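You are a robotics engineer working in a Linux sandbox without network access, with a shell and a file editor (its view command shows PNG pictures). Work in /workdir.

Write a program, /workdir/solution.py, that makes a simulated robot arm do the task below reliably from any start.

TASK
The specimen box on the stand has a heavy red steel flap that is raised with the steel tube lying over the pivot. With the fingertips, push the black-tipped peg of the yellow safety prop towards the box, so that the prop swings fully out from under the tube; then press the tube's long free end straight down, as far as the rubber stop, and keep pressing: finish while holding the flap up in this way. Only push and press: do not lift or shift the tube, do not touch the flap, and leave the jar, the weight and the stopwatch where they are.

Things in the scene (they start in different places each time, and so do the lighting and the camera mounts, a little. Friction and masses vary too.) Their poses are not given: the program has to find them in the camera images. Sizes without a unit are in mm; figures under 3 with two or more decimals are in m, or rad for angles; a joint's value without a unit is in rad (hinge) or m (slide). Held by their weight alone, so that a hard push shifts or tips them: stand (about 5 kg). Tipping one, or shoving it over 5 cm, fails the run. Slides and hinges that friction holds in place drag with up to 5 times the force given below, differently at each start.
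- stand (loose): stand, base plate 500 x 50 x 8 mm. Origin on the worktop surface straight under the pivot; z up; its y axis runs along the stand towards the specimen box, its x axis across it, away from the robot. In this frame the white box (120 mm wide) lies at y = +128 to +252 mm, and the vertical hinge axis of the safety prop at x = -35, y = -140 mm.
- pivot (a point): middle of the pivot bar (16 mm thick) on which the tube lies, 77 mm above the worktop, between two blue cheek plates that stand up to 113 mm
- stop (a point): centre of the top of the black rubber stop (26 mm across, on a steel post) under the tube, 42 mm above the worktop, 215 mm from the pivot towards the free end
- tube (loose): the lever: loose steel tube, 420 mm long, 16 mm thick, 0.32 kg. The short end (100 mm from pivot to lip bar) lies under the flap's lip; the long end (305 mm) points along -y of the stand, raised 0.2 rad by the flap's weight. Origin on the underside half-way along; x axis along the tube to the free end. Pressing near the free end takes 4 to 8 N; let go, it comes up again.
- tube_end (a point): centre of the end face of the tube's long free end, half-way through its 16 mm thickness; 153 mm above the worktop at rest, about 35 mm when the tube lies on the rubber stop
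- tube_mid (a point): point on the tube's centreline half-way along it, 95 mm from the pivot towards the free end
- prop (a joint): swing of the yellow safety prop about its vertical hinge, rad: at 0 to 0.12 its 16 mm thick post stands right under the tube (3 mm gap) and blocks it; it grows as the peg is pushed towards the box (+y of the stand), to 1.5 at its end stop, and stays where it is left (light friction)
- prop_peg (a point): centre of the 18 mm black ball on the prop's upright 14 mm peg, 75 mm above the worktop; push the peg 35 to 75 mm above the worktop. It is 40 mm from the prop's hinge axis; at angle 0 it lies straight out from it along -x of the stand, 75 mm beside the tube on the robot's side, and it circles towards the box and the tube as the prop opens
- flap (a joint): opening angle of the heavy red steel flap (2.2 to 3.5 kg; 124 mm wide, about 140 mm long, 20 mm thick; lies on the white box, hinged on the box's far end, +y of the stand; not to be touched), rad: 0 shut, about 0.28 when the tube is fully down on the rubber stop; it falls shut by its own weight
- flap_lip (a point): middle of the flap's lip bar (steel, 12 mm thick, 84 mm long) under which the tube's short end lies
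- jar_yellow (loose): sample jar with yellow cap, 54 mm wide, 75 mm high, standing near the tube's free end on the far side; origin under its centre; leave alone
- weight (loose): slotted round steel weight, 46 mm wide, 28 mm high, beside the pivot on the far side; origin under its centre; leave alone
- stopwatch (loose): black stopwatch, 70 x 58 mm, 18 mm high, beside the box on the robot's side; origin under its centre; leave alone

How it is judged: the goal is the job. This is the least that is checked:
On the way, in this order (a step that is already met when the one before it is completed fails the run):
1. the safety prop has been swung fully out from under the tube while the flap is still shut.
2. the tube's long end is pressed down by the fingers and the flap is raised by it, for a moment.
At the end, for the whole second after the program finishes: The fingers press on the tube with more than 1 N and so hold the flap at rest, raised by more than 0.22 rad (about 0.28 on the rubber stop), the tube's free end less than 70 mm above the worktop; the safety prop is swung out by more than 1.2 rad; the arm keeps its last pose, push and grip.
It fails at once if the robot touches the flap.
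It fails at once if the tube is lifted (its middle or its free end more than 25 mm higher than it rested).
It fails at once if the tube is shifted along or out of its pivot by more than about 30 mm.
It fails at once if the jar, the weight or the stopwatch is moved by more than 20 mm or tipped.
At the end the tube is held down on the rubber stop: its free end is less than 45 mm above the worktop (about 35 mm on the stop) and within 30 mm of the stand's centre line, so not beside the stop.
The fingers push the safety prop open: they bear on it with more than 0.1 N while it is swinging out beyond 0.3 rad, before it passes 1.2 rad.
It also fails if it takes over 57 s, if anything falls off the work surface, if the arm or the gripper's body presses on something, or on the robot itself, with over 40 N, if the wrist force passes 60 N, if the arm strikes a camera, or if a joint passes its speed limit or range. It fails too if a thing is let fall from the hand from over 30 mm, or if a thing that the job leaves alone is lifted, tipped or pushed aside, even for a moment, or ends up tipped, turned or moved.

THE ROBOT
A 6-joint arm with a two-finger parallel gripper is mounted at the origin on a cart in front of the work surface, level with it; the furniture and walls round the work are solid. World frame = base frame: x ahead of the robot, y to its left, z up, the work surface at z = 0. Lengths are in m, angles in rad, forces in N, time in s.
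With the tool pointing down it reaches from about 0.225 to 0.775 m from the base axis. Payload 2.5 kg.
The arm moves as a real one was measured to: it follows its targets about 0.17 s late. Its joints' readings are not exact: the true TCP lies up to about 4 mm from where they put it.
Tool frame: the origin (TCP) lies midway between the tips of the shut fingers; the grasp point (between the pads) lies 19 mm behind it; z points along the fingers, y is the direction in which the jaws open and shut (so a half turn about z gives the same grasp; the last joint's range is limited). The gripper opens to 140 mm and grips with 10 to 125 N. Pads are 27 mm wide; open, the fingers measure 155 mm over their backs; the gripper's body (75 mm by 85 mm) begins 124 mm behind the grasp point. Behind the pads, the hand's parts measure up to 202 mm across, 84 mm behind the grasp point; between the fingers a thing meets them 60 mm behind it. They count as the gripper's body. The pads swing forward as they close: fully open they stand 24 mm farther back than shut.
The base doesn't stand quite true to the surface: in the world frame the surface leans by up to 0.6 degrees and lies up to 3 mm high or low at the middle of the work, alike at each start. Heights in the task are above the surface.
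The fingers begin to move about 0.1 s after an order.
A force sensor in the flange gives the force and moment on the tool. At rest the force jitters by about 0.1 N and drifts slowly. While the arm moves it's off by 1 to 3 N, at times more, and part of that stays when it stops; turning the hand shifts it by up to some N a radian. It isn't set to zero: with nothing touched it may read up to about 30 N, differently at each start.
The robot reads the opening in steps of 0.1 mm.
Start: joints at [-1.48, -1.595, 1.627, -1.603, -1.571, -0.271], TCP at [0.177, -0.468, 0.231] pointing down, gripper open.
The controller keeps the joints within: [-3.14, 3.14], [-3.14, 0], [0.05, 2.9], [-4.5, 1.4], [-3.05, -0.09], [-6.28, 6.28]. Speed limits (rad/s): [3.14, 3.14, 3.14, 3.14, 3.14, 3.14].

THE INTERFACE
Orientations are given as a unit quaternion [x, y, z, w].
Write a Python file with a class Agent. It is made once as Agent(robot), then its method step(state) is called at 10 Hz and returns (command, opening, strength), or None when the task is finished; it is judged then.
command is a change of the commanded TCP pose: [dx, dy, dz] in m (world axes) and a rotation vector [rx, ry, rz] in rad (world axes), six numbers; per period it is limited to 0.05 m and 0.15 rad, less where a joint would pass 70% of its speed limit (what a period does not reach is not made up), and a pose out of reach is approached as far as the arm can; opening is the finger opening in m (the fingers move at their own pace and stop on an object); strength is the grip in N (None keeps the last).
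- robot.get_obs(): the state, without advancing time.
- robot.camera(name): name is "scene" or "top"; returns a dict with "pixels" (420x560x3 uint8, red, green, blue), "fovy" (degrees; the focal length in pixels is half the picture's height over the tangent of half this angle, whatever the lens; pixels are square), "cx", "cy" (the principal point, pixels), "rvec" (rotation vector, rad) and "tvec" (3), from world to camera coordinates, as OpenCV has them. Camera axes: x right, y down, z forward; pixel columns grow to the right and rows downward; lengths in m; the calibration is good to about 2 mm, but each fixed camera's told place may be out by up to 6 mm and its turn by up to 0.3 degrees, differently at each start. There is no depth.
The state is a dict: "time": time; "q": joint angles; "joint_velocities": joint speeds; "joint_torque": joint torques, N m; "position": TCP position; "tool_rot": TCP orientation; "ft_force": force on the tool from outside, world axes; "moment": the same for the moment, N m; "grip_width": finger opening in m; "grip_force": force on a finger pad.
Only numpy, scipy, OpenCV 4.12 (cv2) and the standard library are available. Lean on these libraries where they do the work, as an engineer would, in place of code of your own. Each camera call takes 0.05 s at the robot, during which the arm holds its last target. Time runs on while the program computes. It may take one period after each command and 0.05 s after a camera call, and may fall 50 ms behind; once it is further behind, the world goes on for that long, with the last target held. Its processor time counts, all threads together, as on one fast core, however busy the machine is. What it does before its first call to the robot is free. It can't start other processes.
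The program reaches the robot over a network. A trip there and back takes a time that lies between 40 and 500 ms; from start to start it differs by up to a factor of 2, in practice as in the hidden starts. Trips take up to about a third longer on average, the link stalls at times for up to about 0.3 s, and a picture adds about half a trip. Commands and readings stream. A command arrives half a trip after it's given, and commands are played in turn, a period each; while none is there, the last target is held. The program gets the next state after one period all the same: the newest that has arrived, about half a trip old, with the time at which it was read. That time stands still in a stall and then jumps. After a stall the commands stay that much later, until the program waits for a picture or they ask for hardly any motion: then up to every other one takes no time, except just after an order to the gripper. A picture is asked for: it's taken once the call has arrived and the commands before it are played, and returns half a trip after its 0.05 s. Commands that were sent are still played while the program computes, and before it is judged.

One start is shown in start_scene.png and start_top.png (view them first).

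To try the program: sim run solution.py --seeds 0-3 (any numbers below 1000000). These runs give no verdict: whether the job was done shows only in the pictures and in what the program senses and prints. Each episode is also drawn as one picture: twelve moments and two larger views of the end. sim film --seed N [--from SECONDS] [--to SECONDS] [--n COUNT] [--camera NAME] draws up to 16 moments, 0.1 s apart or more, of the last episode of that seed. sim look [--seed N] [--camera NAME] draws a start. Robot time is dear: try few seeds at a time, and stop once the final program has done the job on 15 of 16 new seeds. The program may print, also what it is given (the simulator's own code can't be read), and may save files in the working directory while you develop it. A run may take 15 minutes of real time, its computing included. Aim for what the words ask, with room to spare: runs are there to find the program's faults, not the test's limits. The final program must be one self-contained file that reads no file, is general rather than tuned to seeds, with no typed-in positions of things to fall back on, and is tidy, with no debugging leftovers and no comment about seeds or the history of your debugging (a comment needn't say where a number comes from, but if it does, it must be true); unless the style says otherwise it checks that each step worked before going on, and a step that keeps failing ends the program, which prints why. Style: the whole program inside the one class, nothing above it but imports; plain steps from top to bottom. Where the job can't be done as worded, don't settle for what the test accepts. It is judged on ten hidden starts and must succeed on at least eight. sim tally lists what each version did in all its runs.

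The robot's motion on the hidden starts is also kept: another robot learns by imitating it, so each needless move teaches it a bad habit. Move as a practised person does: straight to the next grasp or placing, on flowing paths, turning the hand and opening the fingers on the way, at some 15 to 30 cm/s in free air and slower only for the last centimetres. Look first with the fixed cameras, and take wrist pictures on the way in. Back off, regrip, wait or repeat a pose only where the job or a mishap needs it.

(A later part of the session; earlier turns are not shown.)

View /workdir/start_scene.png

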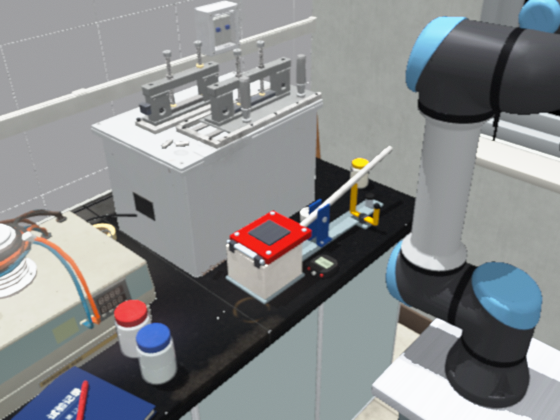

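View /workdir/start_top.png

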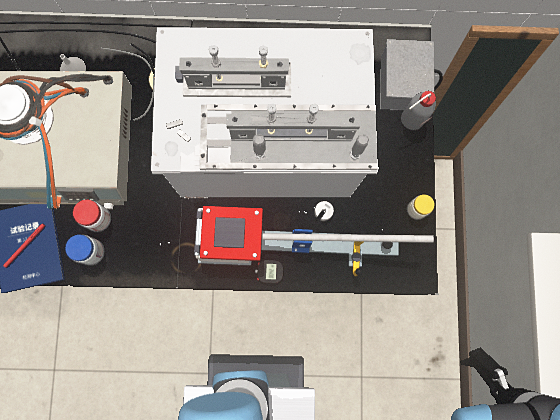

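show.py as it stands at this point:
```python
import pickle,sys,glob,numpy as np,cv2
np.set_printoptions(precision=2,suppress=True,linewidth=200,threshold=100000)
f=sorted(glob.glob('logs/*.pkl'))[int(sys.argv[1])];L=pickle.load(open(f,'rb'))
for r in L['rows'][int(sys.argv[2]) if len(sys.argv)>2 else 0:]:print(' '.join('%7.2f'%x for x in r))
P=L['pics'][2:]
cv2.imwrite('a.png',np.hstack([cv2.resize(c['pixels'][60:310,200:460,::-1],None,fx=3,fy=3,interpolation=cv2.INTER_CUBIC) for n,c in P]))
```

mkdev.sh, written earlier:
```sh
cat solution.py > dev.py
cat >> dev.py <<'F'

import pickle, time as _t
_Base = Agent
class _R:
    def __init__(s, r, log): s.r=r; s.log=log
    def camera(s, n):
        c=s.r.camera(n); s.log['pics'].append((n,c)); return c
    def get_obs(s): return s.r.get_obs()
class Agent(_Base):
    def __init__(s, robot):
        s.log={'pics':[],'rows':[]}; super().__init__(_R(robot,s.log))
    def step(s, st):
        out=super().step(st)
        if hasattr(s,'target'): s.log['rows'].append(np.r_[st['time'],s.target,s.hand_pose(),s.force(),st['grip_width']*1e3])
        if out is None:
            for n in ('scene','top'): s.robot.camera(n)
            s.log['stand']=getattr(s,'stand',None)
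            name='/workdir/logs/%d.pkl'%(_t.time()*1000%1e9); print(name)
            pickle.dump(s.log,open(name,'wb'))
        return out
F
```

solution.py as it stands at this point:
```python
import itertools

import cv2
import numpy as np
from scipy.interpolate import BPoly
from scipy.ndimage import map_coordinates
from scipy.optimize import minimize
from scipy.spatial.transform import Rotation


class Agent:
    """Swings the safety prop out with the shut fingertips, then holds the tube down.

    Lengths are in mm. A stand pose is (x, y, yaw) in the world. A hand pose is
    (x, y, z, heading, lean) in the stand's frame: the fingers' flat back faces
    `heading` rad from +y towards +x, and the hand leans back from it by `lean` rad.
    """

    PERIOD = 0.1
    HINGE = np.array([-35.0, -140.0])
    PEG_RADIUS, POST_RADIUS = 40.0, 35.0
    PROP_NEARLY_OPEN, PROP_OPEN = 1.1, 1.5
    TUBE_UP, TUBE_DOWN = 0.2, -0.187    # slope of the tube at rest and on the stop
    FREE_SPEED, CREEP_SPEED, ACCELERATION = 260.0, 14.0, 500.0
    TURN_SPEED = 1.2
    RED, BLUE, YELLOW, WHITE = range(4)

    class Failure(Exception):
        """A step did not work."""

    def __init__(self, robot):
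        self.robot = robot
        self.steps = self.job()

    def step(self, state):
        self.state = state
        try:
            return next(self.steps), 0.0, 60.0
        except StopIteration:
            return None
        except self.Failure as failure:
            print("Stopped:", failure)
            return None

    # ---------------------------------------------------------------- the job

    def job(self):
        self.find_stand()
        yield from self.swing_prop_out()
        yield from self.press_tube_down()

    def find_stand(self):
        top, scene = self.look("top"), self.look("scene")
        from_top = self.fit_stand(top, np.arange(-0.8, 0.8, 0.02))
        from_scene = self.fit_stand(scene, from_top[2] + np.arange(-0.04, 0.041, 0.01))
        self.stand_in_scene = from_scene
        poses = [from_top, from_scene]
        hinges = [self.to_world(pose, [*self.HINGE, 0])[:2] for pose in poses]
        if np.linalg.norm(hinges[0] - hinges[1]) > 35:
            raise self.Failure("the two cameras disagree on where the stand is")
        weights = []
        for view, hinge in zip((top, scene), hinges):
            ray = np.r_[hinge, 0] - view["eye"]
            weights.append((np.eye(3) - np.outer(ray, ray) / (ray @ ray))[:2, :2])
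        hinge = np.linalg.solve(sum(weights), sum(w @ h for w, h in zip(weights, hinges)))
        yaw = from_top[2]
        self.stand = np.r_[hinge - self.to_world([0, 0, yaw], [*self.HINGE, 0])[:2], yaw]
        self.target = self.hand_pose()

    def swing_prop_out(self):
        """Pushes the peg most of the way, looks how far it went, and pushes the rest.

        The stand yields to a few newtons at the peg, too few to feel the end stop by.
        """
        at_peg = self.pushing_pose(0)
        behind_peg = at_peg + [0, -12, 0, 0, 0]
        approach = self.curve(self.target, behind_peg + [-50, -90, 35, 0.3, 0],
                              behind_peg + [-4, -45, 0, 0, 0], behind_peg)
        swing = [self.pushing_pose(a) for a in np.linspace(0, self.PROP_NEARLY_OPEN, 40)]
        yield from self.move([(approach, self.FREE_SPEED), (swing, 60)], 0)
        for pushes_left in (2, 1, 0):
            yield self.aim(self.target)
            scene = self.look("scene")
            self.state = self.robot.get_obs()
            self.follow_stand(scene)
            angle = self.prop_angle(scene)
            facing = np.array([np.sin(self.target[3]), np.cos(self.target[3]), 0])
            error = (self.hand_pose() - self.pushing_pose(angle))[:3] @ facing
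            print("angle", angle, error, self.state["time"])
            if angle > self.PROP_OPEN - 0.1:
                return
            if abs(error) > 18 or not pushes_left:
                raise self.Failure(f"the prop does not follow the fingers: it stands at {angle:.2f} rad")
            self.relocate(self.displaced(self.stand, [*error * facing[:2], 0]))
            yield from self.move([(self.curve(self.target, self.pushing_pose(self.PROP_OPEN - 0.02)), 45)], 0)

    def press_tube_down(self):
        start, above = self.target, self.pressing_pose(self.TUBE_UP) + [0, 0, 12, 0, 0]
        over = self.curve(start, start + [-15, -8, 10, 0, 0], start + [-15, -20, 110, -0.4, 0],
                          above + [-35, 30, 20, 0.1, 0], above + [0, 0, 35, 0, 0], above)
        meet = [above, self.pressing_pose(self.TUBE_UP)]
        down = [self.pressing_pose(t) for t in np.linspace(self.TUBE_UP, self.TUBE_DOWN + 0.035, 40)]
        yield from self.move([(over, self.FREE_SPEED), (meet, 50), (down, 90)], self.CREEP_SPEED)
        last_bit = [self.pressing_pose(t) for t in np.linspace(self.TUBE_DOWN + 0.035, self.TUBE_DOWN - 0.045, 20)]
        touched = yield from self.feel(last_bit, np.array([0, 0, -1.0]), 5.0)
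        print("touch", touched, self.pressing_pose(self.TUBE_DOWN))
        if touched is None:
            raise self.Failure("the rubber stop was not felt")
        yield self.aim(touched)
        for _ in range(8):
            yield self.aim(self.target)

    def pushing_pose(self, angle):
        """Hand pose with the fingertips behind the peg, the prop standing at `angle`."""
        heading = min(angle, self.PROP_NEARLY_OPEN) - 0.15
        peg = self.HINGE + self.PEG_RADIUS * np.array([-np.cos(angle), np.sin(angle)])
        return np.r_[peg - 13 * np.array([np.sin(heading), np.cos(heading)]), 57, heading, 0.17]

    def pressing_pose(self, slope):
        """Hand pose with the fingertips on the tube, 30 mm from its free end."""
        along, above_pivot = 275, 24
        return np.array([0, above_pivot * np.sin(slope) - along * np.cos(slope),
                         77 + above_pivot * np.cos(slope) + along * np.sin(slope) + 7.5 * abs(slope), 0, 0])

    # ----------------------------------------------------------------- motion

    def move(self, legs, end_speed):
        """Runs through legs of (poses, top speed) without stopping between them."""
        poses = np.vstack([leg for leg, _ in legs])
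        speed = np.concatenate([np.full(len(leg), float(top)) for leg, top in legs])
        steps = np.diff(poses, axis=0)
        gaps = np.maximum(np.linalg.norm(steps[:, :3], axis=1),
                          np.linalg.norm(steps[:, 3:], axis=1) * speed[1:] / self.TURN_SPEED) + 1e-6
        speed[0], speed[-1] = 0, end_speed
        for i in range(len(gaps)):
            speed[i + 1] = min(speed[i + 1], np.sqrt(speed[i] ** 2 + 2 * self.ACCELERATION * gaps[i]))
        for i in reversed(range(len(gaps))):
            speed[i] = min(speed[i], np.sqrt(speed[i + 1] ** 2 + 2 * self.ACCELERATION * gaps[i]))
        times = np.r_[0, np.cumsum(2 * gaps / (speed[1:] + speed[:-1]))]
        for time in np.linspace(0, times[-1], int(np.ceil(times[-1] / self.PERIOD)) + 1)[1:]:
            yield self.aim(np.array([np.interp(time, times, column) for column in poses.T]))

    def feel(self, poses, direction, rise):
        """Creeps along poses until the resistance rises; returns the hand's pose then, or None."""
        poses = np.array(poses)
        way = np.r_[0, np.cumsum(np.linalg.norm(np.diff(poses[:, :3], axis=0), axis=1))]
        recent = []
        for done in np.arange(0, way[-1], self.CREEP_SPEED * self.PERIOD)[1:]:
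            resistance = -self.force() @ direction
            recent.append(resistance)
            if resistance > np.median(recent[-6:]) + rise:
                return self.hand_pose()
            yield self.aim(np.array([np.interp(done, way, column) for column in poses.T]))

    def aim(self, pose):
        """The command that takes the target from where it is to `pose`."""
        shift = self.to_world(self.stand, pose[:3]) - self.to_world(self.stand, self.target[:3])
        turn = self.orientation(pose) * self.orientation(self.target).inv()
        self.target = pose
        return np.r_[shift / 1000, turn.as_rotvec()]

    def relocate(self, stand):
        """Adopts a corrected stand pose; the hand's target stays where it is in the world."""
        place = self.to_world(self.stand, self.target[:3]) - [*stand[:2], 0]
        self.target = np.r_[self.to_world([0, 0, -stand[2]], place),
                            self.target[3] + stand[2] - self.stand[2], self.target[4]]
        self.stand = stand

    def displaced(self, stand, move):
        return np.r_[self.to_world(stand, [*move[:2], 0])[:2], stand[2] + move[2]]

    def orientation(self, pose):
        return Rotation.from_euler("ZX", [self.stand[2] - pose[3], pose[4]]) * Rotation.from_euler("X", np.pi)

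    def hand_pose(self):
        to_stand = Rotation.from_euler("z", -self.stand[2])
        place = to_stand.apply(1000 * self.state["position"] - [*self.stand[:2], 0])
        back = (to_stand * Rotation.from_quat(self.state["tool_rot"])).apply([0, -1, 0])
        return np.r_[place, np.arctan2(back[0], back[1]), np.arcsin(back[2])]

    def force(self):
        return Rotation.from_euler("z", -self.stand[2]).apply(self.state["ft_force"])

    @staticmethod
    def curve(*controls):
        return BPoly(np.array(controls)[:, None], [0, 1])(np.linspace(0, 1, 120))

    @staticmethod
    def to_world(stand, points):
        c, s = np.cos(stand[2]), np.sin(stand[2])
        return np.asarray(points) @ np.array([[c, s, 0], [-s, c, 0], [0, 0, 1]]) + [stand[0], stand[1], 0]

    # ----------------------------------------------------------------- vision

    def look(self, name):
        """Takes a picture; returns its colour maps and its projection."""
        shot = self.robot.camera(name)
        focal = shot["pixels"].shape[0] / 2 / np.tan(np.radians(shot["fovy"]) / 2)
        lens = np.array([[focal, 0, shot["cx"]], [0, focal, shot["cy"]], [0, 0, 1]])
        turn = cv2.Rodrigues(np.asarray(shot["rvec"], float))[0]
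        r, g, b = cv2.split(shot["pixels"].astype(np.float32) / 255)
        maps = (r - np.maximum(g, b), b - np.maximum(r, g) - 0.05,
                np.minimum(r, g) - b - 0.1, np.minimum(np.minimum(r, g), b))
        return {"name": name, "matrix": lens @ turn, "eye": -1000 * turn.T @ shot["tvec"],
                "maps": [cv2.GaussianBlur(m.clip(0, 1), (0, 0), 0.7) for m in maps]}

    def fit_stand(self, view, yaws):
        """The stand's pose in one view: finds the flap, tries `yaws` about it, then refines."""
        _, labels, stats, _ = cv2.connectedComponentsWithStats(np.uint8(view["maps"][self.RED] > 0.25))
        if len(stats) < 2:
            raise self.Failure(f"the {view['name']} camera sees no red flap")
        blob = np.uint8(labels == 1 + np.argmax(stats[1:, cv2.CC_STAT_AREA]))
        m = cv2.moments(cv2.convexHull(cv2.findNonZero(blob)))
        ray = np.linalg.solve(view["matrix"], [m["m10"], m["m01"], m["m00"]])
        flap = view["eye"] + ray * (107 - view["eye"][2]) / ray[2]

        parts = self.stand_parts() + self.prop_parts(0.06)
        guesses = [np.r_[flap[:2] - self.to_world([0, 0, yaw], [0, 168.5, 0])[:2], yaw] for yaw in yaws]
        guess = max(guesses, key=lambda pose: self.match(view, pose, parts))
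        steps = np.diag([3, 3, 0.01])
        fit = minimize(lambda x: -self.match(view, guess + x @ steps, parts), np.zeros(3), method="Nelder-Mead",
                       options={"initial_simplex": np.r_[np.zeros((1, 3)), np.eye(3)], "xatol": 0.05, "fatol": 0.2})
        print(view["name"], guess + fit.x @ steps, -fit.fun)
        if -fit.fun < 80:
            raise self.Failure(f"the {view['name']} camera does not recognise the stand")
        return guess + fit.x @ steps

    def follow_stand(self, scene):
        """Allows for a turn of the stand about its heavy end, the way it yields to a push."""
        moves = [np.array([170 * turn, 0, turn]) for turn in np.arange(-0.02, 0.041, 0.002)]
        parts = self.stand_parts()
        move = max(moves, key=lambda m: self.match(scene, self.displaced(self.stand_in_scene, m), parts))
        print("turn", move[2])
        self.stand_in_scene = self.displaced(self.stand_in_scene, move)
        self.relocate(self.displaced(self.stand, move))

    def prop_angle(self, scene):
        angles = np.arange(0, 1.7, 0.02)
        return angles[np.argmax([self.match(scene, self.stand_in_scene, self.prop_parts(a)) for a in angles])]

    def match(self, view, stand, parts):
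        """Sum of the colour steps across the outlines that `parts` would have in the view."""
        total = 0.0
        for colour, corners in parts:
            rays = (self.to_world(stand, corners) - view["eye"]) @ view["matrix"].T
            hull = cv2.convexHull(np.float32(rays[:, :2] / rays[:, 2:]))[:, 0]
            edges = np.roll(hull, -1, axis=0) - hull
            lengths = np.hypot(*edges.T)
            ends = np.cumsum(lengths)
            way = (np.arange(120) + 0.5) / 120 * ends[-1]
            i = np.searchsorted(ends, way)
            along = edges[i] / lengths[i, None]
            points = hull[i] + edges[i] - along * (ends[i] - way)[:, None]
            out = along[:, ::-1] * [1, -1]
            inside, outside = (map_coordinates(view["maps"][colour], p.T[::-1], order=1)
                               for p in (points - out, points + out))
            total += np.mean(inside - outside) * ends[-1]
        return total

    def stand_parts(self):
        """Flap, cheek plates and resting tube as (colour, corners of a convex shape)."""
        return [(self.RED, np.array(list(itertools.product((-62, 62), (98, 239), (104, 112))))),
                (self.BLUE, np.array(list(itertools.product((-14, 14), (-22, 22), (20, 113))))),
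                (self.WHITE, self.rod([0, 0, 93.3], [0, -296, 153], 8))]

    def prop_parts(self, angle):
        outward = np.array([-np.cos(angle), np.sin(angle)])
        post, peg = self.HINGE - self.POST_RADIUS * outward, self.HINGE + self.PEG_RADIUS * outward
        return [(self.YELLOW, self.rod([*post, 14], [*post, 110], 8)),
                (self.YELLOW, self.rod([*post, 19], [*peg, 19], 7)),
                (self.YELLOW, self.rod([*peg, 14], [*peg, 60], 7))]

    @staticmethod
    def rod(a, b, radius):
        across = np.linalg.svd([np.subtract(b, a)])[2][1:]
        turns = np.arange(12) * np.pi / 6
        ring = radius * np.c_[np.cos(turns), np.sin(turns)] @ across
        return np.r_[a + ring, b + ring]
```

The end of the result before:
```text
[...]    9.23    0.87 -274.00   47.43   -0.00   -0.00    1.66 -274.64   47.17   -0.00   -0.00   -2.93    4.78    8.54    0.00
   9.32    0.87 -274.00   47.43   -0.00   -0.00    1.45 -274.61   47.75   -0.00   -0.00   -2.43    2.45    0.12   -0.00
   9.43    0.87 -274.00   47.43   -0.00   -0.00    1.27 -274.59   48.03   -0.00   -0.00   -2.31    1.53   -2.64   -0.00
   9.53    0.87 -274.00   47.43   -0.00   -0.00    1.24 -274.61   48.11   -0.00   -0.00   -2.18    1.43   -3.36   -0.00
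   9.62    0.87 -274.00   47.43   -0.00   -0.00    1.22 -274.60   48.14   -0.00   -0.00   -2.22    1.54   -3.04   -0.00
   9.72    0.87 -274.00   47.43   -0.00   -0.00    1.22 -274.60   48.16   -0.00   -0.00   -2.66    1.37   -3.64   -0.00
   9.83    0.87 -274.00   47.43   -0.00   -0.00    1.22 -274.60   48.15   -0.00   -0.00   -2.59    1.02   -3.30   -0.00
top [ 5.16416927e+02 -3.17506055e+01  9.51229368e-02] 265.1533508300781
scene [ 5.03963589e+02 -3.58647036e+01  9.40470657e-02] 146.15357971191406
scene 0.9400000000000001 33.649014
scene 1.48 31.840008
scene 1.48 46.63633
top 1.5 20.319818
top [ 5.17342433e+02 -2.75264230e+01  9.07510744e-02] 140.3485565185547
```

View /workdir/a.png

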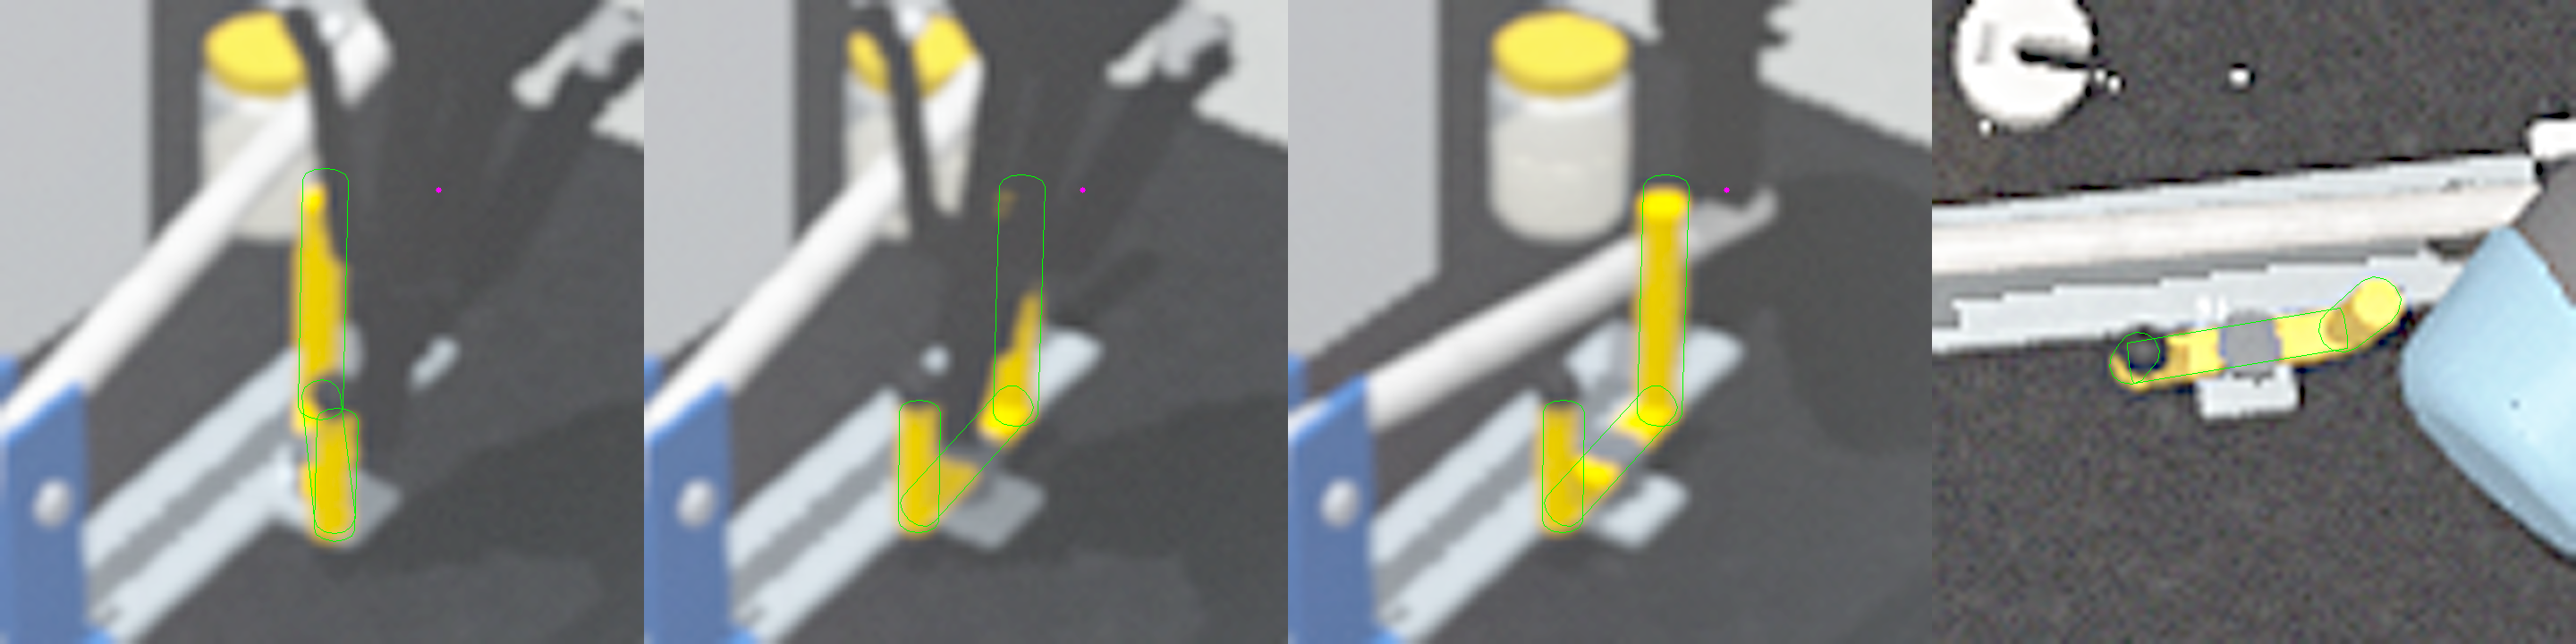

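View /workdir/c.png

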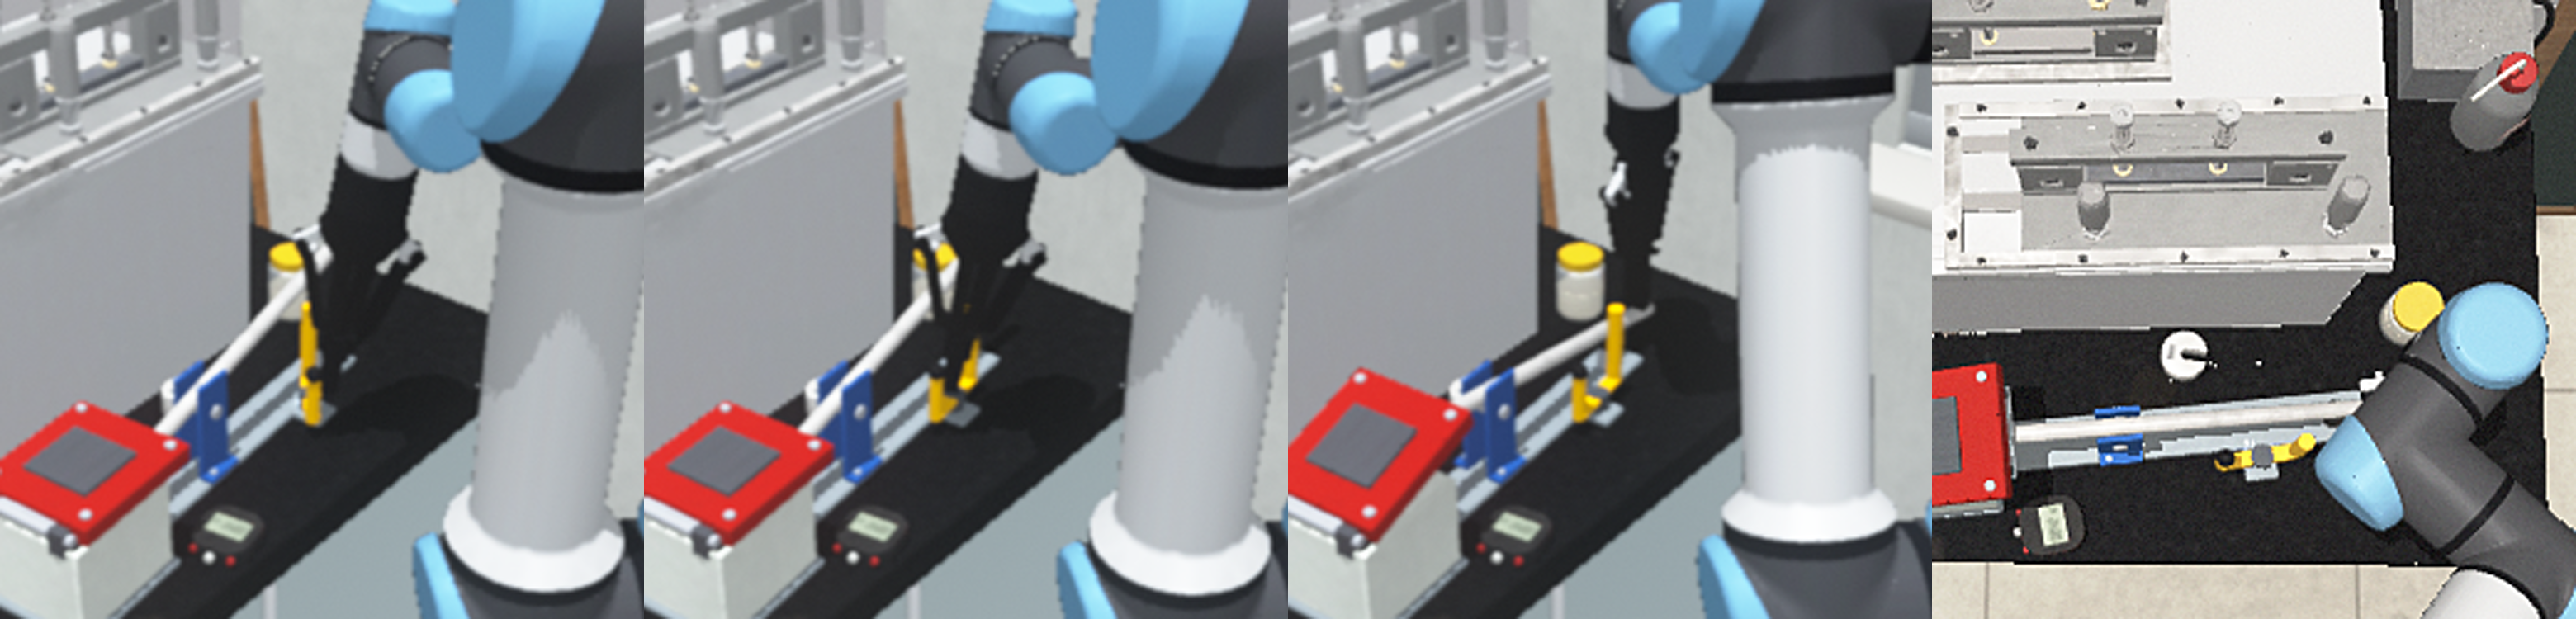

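```bash
cd /workdir; python3 - <<'E'
s=open('solution.py').read()
a=s.index("    def press_tube_down");b=s.index("    def pushing_pose")
s=s[:a]+'''    def press_tube_down(self):
        """Arcs over the prop's post onto the tube and follows it down to just above the stop."""
        start, on_tube = self.target, self.pressing_pose(self.TUBE_UP)
        above = on_tube + [0, 0, 8, 0, 0]
        over = self.curve(start, start + [-15, -8, 10, 0, 0], start + [-15, -20, 110, -0.4, 0],
                          above + [-35, 30, 25, 0.1, 0], above + [0, 0, 40, 0, 0], above)
        meet = np.linspace(above, self.pressing_pose(self.TUBE_UP - 0.02), 10)
        down = [self.pressing_pose(t) for t in np.linspace(self.TUBE_UP - 0.02, self.TUBE_DOWN + 0.018, 80)]
        yield from self.move([(over, self.FREE_SPEED), (meet, 55), (down, 110)])

    def hold_tube_on_stop(self):
        """Creeps down until the stop adds to the lever's own resistance, and stays there."""
        resistances = []
        for _ in range(3):
            resistances.append(self.force()[2])
            yield self.aim(self.target)
        lever = np.median(resistances)
        lowest = self.pressing_pose(self.TUBE_DOWN)[2] - 12
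        for _ in range(3):
            while self.force()[2] < lever + 4:
                if self.target[2] < lowest - 4:
                    raise self.Failure("the rubber stop was not felt")
                # Never far ahead of the reported height, so that a stalled link cannot build up force.
                room = self.target[2] - (self.hand_pose()[2] - 3.5)
                yield self.aim(self.target - [0, 0, np.clip(room, 0, self.CREEP_SPEED * self.PERIOD), 0, 0])
            hold = np.r_[self.target[:2], self.hand_pose()[2] - 1.4, self.target[3:]]
            print("touch", self.hand_pose()[2], lever)
            for _ in range(5):
                yield self.aim(hold)
            print("hold", self.force()[2] - lever)
            if self.force()[2] > lever + 1.5:
                return
        raise self.Failure("the tube does not stay on the rubber stop")

    def check_flap(self):
        scene = self.look("scene")
        angle = max(np.arange(0, 0.4, 0.01), key=lambda a: self.match(scene, self.stand_in_scene, [self.flap_part(a)]))
        print("flap", angle)
        if angle < 0.2:
            raise self.Failure(f"the flap is raised by only {angle:.2f} rad")

'''+s[b:]
s=s.replace('''        yield from self.press_tube_down()
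''','''        yield from self.press_tube_down()
        yield from self.hold_tube_on_stop()
        self.check_flap()
''')
a=s.index("    def feel(");b=s.index("    def aim(")
s=s[:a]+s[b:]
s=s.replace("def move(self, legs, end_speed)","def move(self, legs)").replace("speed[0], speed[-1] = 0, end_speed","speed[0] = speed[-1] = 0").replace("], 0)\n        for pushes","])\n        for pushes").replace("- 0.02)), 45)], 0)","- 0.04)), 45)])")
s=s.replace('''        for time in np.linspace(0, times[-1]''','''        unloaded = self.force()
        for time in np.linspace(0, times[-1]''').replace('''[1:]:
            yield self.aim(np.array([np.interp(time''','''[1:]:
            if np.linalg.norm(self.force() - unloaded) > 25:
                raise self.Failure("the hand has run into something")
            yield self.aim(np.array([np.interp(time''')
s=s.replace("260.0, 14.0, 500.0","260.0, 7.0, 500.0").replace("= 1.1, 1.5","= 1.2, 1.5").replace("self.PROP_OPEN - 0.1:","self.PROP_OPEN - 0.11:")
s=s.replace("(self.RED, np.array(list(itertools.product((-62, 62), (98, 239), (104, 112))))),","self.flap_part(0),")
s=s.replace('''    def prop_parts(''','''    def flap_part(self, angle):
        shut, hinge = np.array(list(itertools.product((-62, 62), (98, 239), (104, 112)))), [0, 246, 100]
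        return self.RED, Rotation.from_euler("x", -angle).apply(shut - hinge) + hinge

    def prop_parts(''')
open('solution.py','w').write(s)
E
sh mkdev.sh; sim run dev.py --seeds 1-4
```

```text
seed 1: ran (10.98 s, 0.07 s of it while the program computed)
  peaks (forces smoothed over 0.04 s; joint_speed as a share of its limit): {'wrist_N': 19.14, 'joint_speed': 0.41}
  printed:
    top [ 4.98501873e+02 -6.98119364e+01 -3.63590546e-02] 225.52511596679688
    scene [ 5.01504621e+02 -7.41623552e+01 -3.50440054e-02] 172.3367156982422
    turn -0.0020000000000000157
    angle 1.18 0.273531413164451 3.7333
    turn -1.734723475976807e-17
    angle 1.4000000000000001 1.5553931799001264 4.3917
    touch 48.80395441083582 4.699169098968595
    hold 8.29134548905788
    flap 0.29
    /workdir/logs/226360872.pkl
seed 2: ran (11.42 s, 0.06 s of it while the program computed)
  peaks (forces smoothed over 0.04 s; joint_speed as a share of its limit): {'wrist_N': 22.63, 'joint_speed': 0.41}
  printed:
    top [ 5.19236423e+02 -7.58166034e+01 -8.04477057e-02] 266.6673889160156
    scene [ 5.06808648e+02 -6.78105225e+01 -7.65143461e-02] 166.08091735839844
    turn -0.004000000000000014
    angle 1.26 -2.305215719221586 3.8333
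    turn -0.0020000000000000157
    angle 1.44 0.6097425696553276 4.4083
    touch 47.812552886668705 -2.5197562052695135
    hold 10.004416534477976
    flap 0.3
    /workdir/logs/226362842.pkl
seed 3: ran (11.29 s, 0.06 s of it while the program computed)
  peaks (forces smoothed over 0.04 s; joint_speed as a share of its limit): {'wrist_N': 18.88, 'joint_speed': 0.4}
  printed:
    top [ 5.05886162e+02 -9.12511933e+01  4.08945536e-02] 255.98887634277344
    scene [ 5.12429527e+02 -9.28664452e+01  4.00104929e-02] 180.5719451904297
    turn -0.0020000000000000157
    angle 1.12 2.627041000534272 3.7167
    turn 0.001999999999999981
    angle 1.44 -0.6453959881415604 4.375
    touch 46.85220648121918 7.227386168089036
    hold 7.3937714214116665
    flap 0.28
    /workdir/logs/226361014.pkl
seed 4: ran (11.32 s, 0.06 s of it while the program computed)
  peaks (forces smoothed over 0.04 s; joint_speed as a share of its limit): {'wrist_N': 15.98, 'joint_speed': 0.41}
  printed:
    top [ 5.02182660e+02 -4.83779317e+01  1.49733084e-02] 260.7052001953125
    scene [ 5.10553378e+02 -5.49560863e+01  1.77479102e-02] 181.65692138671875
    turn -0.0020000000000000157
    angle 1.06 4.985191849356294 3.6917
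    turn -1.734723475976807e-17
    angle 1.42 0.7845808727077808 4.6
    touch 48.11151969281058 3.155701332267584
    hold 7.93817427862621
    flap 0.29
    /workdir/logs/226362611.pkl
seed 1 drawn, picture: /workdir/pics/film_15_1.png
seed 2 drawn, picture: /workdir/pics/film_15_2.png
seed 3 drawn, picture: /workdir/pics/film_15_3.png
seed 4 drawn, picture: /workdir/pics/film_15_4.png
4 run
```

```bash
cd /workdir; python3 show.py -1 22; cat > ends.py <<'E'
import pickle,sys,glob,numpy as np,cv2,io,contextlib
from solution import Agent
class R:
    def camera(s,n):return s.c
out=[]
for f in sorted(glob.glob('logs/*.pkl'))[-int(sys.argv[1]):]:
    L=pickle.load(open(f,'rb'));r=R();a=Agent(r);pose={};res=[]
    with contextlib.redirect_stdout(io.StringIO()):
        for n,c in L['pics'][:2]:
            r.c=c;pose[n]=a.fit_stand(a.look(n),np.arange(-.3,.3,.02))
    r.c=L['pics'][-1][1];v=a.look('top')
    tube=lambda dx:[(3,a.rod([dx*.3,60,104.6],[dx,-150,64.9],8))]
    dx=max(np.arange(-8,8,.25),key=lambda d:a.match(v,pose['top'],tube(d)))
    at=max(np.arange(1,1.7,.01),key=lambda x:a.match(v,pose['top'],a.prop_parts(x)))
    r.c=c=L['pics'][-2][1];v=a.look('scene');an=max(np.arange(1,1.7,.01),key=lambda x:a.match(v,pose['scene'],a.prop_parts(x)))
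    rows=np.array(L['rows']);k=np.argmax(rows[:,3]>100 if 0 else (rows[:,3]>60)&(np.arange(len(rows))>28));F=rows[24:k+3,11:13]-rows[k+9:k+12,11:13].mean(0)
    print(f,'tube dx',dx,'prop top %.2f scene %.2f'%(at,an),'push max %.1f'%np.linalg.norm(F,axis=1).max(),'t %.1f'%rows[-1,0],'z %.1f'%rows[-1,8],'Fz %.1f'%(rows[-1,13]-rows[0,13]))
    u=(a.to_world(pose['scene'],[0,-200,70])-v['eye'])@v['matrix'].T;o=np.int32(u[:2]/u[2])-40
    I=cv2.resize(c['pixels'][o[1]:o[1]+80,o[0]:o[0]+80,::-1],None,fx=6,fy=6,interpolation=cv2.INTER_CUBIC);out.append(np.uint8(255*(I/255)**.55))
while len(out)%4:out.append(out[0]*0)
cv2.imwrite('a.png',np.vstack([np.hstack(out[i:i+4]) for i in range(0,len(out),4)]))
E
python3 ends.py 4
```

View /workdir/a.png

View /workdir/pics/film_15_2.png

```text
   2.64  -75.17 -139.62   57.00    0.19    0.17  -73.79 -160.69   57.45   -0.14    0.17    0.39   -1.16   -8.46    0.00
   2.75  -74.84 -134.93   57.00    0.30    0.17  -73.89 -152.60   57.13   -0.07    0.17   -0.32   -2.85   -8.58   -0.00
   2.85  -73.98 -130.30   57.00    0.42    0.17  -74.66 -147.30   57.06    0.02    0.17   -2.65   -2.52   -7.93   -0.00
   2.96  -72.58 -125.81   57.00    0.54    0.17  -75.04 -141.90   57.02    0.14    0.17   -2.24   -3.07   -7.45   -0.00
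   3.05  -70.66 -121.51   57.00    0.65    0.17  -74.90 -137.46   57.01    0.25    0.17   -1.73   -3.85   -6.91   -0.00
   3.15  -68.26 -117.47   57.00    0.77    0.17  -74.28 -132.84   57.01    0.36    0.17   -0.29   -3.10   -6.66   -0.00
   3.25  -65.39 -113.74   57.00    0.89    0.17  -73.12 -128.31   57.00    0.48    0.17   -1.42   -3.58   -7.38   -0.00
   3.34  -62.25 -110.49   57.00    1.00    0.17  -71.60 -124.30   57.00    0.59    0.17    0.24   -3.59   -6.82   -0.00
   3.45  -60.77 -109.19   57.00    1.05    0.17  -69.28 -119.81   56.98    0.71    0.17   -1.80   -2.76   -7.74   -0.00
   3.55  -60.77 -109.19   57.00    1.05    0.17  -66.69 -115.97   56.96    0.83    0.17   -0.69   -3.27   -7.65   -0.00
   3.66  -55.98 -107.90   57.00    1.05    0.17  -58.18 -108.96   57.04    1.03    0.17   -1.32   -3.84   -7.58   -0.00
   3.93  -52.37 -107.09   57.00    1.05    0.17  -57.85 -108.66   57.04    1.04    0.17   -0.67   -4.16   -7.80   -0.00
   4.03  -50.70 -106.71   57.00    1.05    0.17  -57.46 -108.49   57.03    1.04    0.17   -0.80   -4.16   -8.07   -0.00
   4.12  -50.70 -106.71   57.00    1.05    0.17  -56.38 -108.14   56.99    1.05    0.17   -1.81   -3.48   -7.10   -0.00
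   4.22  -51.77 -107.76   58.60    1.05    0.17  -50.78 -106.82   56.88    1.05    0.17   -1.04   -1.51   -7.07   -0.00
   4.51  -54.76 -110.26   64.81    1.03    0.17  -50.48 -106.75   56.87    1.05    0.17   -1.24   -1.16   -7.24   -0.00
   4.62  -57.17 -114.62   76.01    0.98    0.17  -50.69 -106.98   57.24    1.05    0.17    0.53   -1.87   -7.90   -0.00
   4.72  -58.25 -121.88   91.55    0.91    0.16  -51.81 -107.75   58.91    1.04    0.17    1.10   -1.83   -8.33   -0.00
   4.73  -57.43 -132.82  109.78    0.81    0.15  -51.96 -107.86   59.17    1.04    0.17    1.25   -1.57   -7.73    0.00
   4.92  -54.62 -146.95  128.01    0.69    0.13  -55.64 -112.62   70.65    1.00    0.17   -0.67   -2.71   -7.85   -0.00
   5.03  -50.27 -162.64  143.98    0.57    0.11  -56.75 -114.28   74.87    0.99    0.17    0.14   -1.30  -10.18    0.00
   5.12  -44.55 -179.78  157.91    0.46    0.09  -57.62 -118.24   83.41    0.94    0.16   -0.14   -2.15   -9.88    0.00
   5.22  -37.37 -198.38  169.86    0.34    0.07  -57.41 -125.63   96.46    0.88    0.15   -0.57   -1.79  -10.18   -0.00
   5.33  -28.43 -218.59  179.54    0.22    0.04  -55.56 -138.18  114.81    0.77    0.14    0.29   -1.13   -8.57   -0.00
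   5.42  -17.89 -239.00  185.33    0.12    0.02  -52.65 -151.06  130.28    0.67    0.13   -1.73    0.02   -8.15   -0.00
   5.51   -7.86 -255.10  184.45    0.04    0.01  -48.59 -165.42  144.51    0.56    0.11   -2.28   -1.31   -8.51   -0.00
   5.62   -1.39 -263.35  175.49    0.01    0.00  -42.23 -184.09  159.33    0.44    0.08   -0.54   -0.98   -7.37   -0.00
   5.71   -0.03 -264.72  166.44    0.00    0.00  -35.39 -201.29  169.96    0.33    0.06    1.14   -1.47   -7.68   -0.00
   5.83    0.00 -265.18  160.80    0.00    0.00  -24.76 -224.19  179.86    0.20    0.04   -0.08   -1.00   -7.18   -0.00
   5.91    0.00 -265.79  155.38    0.00    0.00  -16.62 -239.31  182.93    0.12    0.02    0.47   -2.07   -6.66    0.00
   6.03    0.00 -266.61  149.86    0.00    0.00   -7.09 -254.74  179.59    0.05    0.01    0.47   -0.88   -7.02    0.00
   6.12    0.00 -268.75  141.14    0.00    0.00   -2.89 -260.85  172.98    0.02    0.00   -0.34   -1.22   -7.98    0.00
   6.22    0.00 -270.97  130.46    0.00    0.00   -1.00 -263.66  165.99    0.01    0.00    0.38   -1.18   -8.00   -0.00
   6.33    0.00 -272.80  119.71    0.00    0.00   -0.27 -265.08  159.55    0.00    0.00    0.28   -1.06   -8.00   -0.00
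   6.42    0.00 -274.22  108.90    0.00    0.00    0.01 -266.11  153.92    0.00   -0.00   -0.37   -0.31   -2.39   -0.00
   6.53    0.00 -275.25   98.04    0.00    0.00    0.34 -267.79  147.27    0.00   -0.00   -0.25   -1.12   -2.45   -0.00
   6.62    0.00 -275.87   87.16    0.00    0.00    0.38 -269.59  139.02    0.00   -0.00   -0.76   -1.15   -3.02   -0.00
   6.72    0.00 -276.04   76.26    0.00    0.00    0.37 -271.50  128.81   -0.00   -0.00    0.89    0.44   -4.06   -0.00
   6.83    0.00 -275.76   65.48    0.00    0.00    0.36 -273.24  117.27   -0.00   -0.00    0.29    0.42   -2.11   -0.00
   6.92    0.00 -275.31   58.13    0.00    0.00    0.35 -274.33  107.33   -0.00   -0.00   -0.31    1.12   -2.32   -0.00
   7.03    0.00 -275.12   55.67    0.00    0.00    0.37 -275.21   95.55   -0.00   -0.00   -0.11    2.51   -2.77    0.00
   7.12    0.00 -275.12   55.67    0.00    0.00    0.40 -275.58   85.57   -0.00    0.00    0.34    2.88   -1.99    0.00
   7.22    0.00 -275.12   55.67    0.00    0.00    0.40 -275.52   73.93   -0.00    0.00   -0.56    3.18   -2.52    0.00
   7.32    0.00 -275.12   55.67    0.00    0.00    0.36 -275.12   65.54   -0.00    0.00   -1.59    3.52   -2.53    0.00
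   7.42    0.00 -275.12   55.67    0.00    0.00    0.29 -274.73   59.67   -0.00    0.00    0.20    4.66   -2.00    0.00
   7.53    0.00 -275.12   54.97    0.00    0.00    0.33 -274.56   57.05   -0.00    0.00   -0.11    4.97   -0.95    0.00
   7.62    0.00 -275.12   54.27    0.00    0.00    0.36 -274.51   56.33   -0.00    0.00   -0.94    5.11   -1.29    0.00
   7.72    0.00 -275.12   53.57    0.00    0.00    0.39 -274.51   56.09   -0.00    0.00   -0.46    4.60   -1.21    0.00
   7.83    0.00 -275.12   52.87    0.00    0.00    0.41 -274.51   55.71   -0.00    0.00   -0.86    4.89   -1.28    0.00
   7.92    0.00 -275.12   52.17    0.00    0.00    0.40 -274.52   55.11   -0.00    0.00   -0.67    4.97   -1.27    0.00
   8.02    0.00 -275.12   51.47    0.00    0.00    0.40 -274.51   54.50   -0.00    0.00   -0.49    4.66   -0.71    0.00
   8.12    0.00 -275.12   50.77    0.00    0.00    0.41 -274.52   53.76   -0.00    0.00   -0.13    5.43   -0.16    0.00
   8.22    0.00 -275.12   50.07    0.00    0.00    0.41 -274.52   53.06   -0.00    0.00   -0.74    4.76   -0.82    0.00
   8.32    0.00 -275.12   49.37    0.00    0.00    0.41 -274.53   52.37   -0.00    0.00   -0.35    5.09   -0.82    0.00
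   8.42    0.00 -275.12   48.67    0.00    0.00    0.42 -274.52   51.73   -0.00    0.00   -0.22    5.12   -0.77    0.00
   8.53    0.00 -275.12   47.97    0.00    0.00    0.42 -274.52   50.98   -0.00    0.00    0.25    5.07   -1.00    0.00
   8.62    0.00 -275.12   47.27    0.00    0.00    0.42 -274.53   50.28   -0.00    0.00   -0.11    4.59   -0.54    0.00
   8.72    0.00 -275.12   46.57    0.00    0.00    0.42 -274.54   49.64   -0.00    0.00   -0.24    4.73   -0.93    0.00
   8.82    0.00 -275.12   45.87    0.00    0.00    0.43 -274.54   48.94   -0.00    0.00    0.29    4.31   -0.72    0.00
   8.92    0.00 -275.12   45.17    0.00    0.00    0.44 -274.52   48.26   -0.00    0.00   -0.06    4.95    0.76    0.00
   9.03    0.00 -275.12   46.41    0.00    0.00    0.62 -274.55   47.81   -0.00    0.00   -1.28    6.61    6.37    0.00
   9.12    0.00 -275.12   46.41    0.00    0.00    0.84 -274.71   47.51   -0.00   -0.00   -0.79    6.63   10.43    0.00
   9.22    0.00 -275.12   46.41    0.00    0.00    1.06 -274.91   47.28   -0.00   -0.00   -0.92    6.52   13.07    0.00
   9.32    0.00 -275.12   46.41    0.00    0.00    1.02 -274.93   47.44   -0.00   -0.00   -0.33    5.52    9.63    0.00
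   9.43    0.00 -275.12   46.41    0.00    0.00    0.97 -274.92   47.55   -0.00   -0.00   -0.24    5.02    7.78    0.00
   9.51    0.00 -275.12   46.41    0.00    0.00    0.95 -274.92   47.58   -0.00   -0.00    0.19    4.86    7.48    0.00
logs/226360872.pkl tube dx -1.75 prop top 1.46 scene 1.42 push max 6.3 t 9.2 z 48.5 Fz 15.4
logs/226361014.pkl tube dx 0.0 prop top 1.49 scene 1.47 push max 4.9 t 9.5 z 46.6 Fz 13.8
logs/226362611.pkl tube dx 0.0 prop top 1.51 scene 1.48 push max 5.3 t 9.5 z 47.7 Fz 13.1
logs/226362842.pkl tube dx 0.0 prop top 1.43 scene 1.40 push max 3.5 t 9.5 z 47.6 Fz 15.7
```

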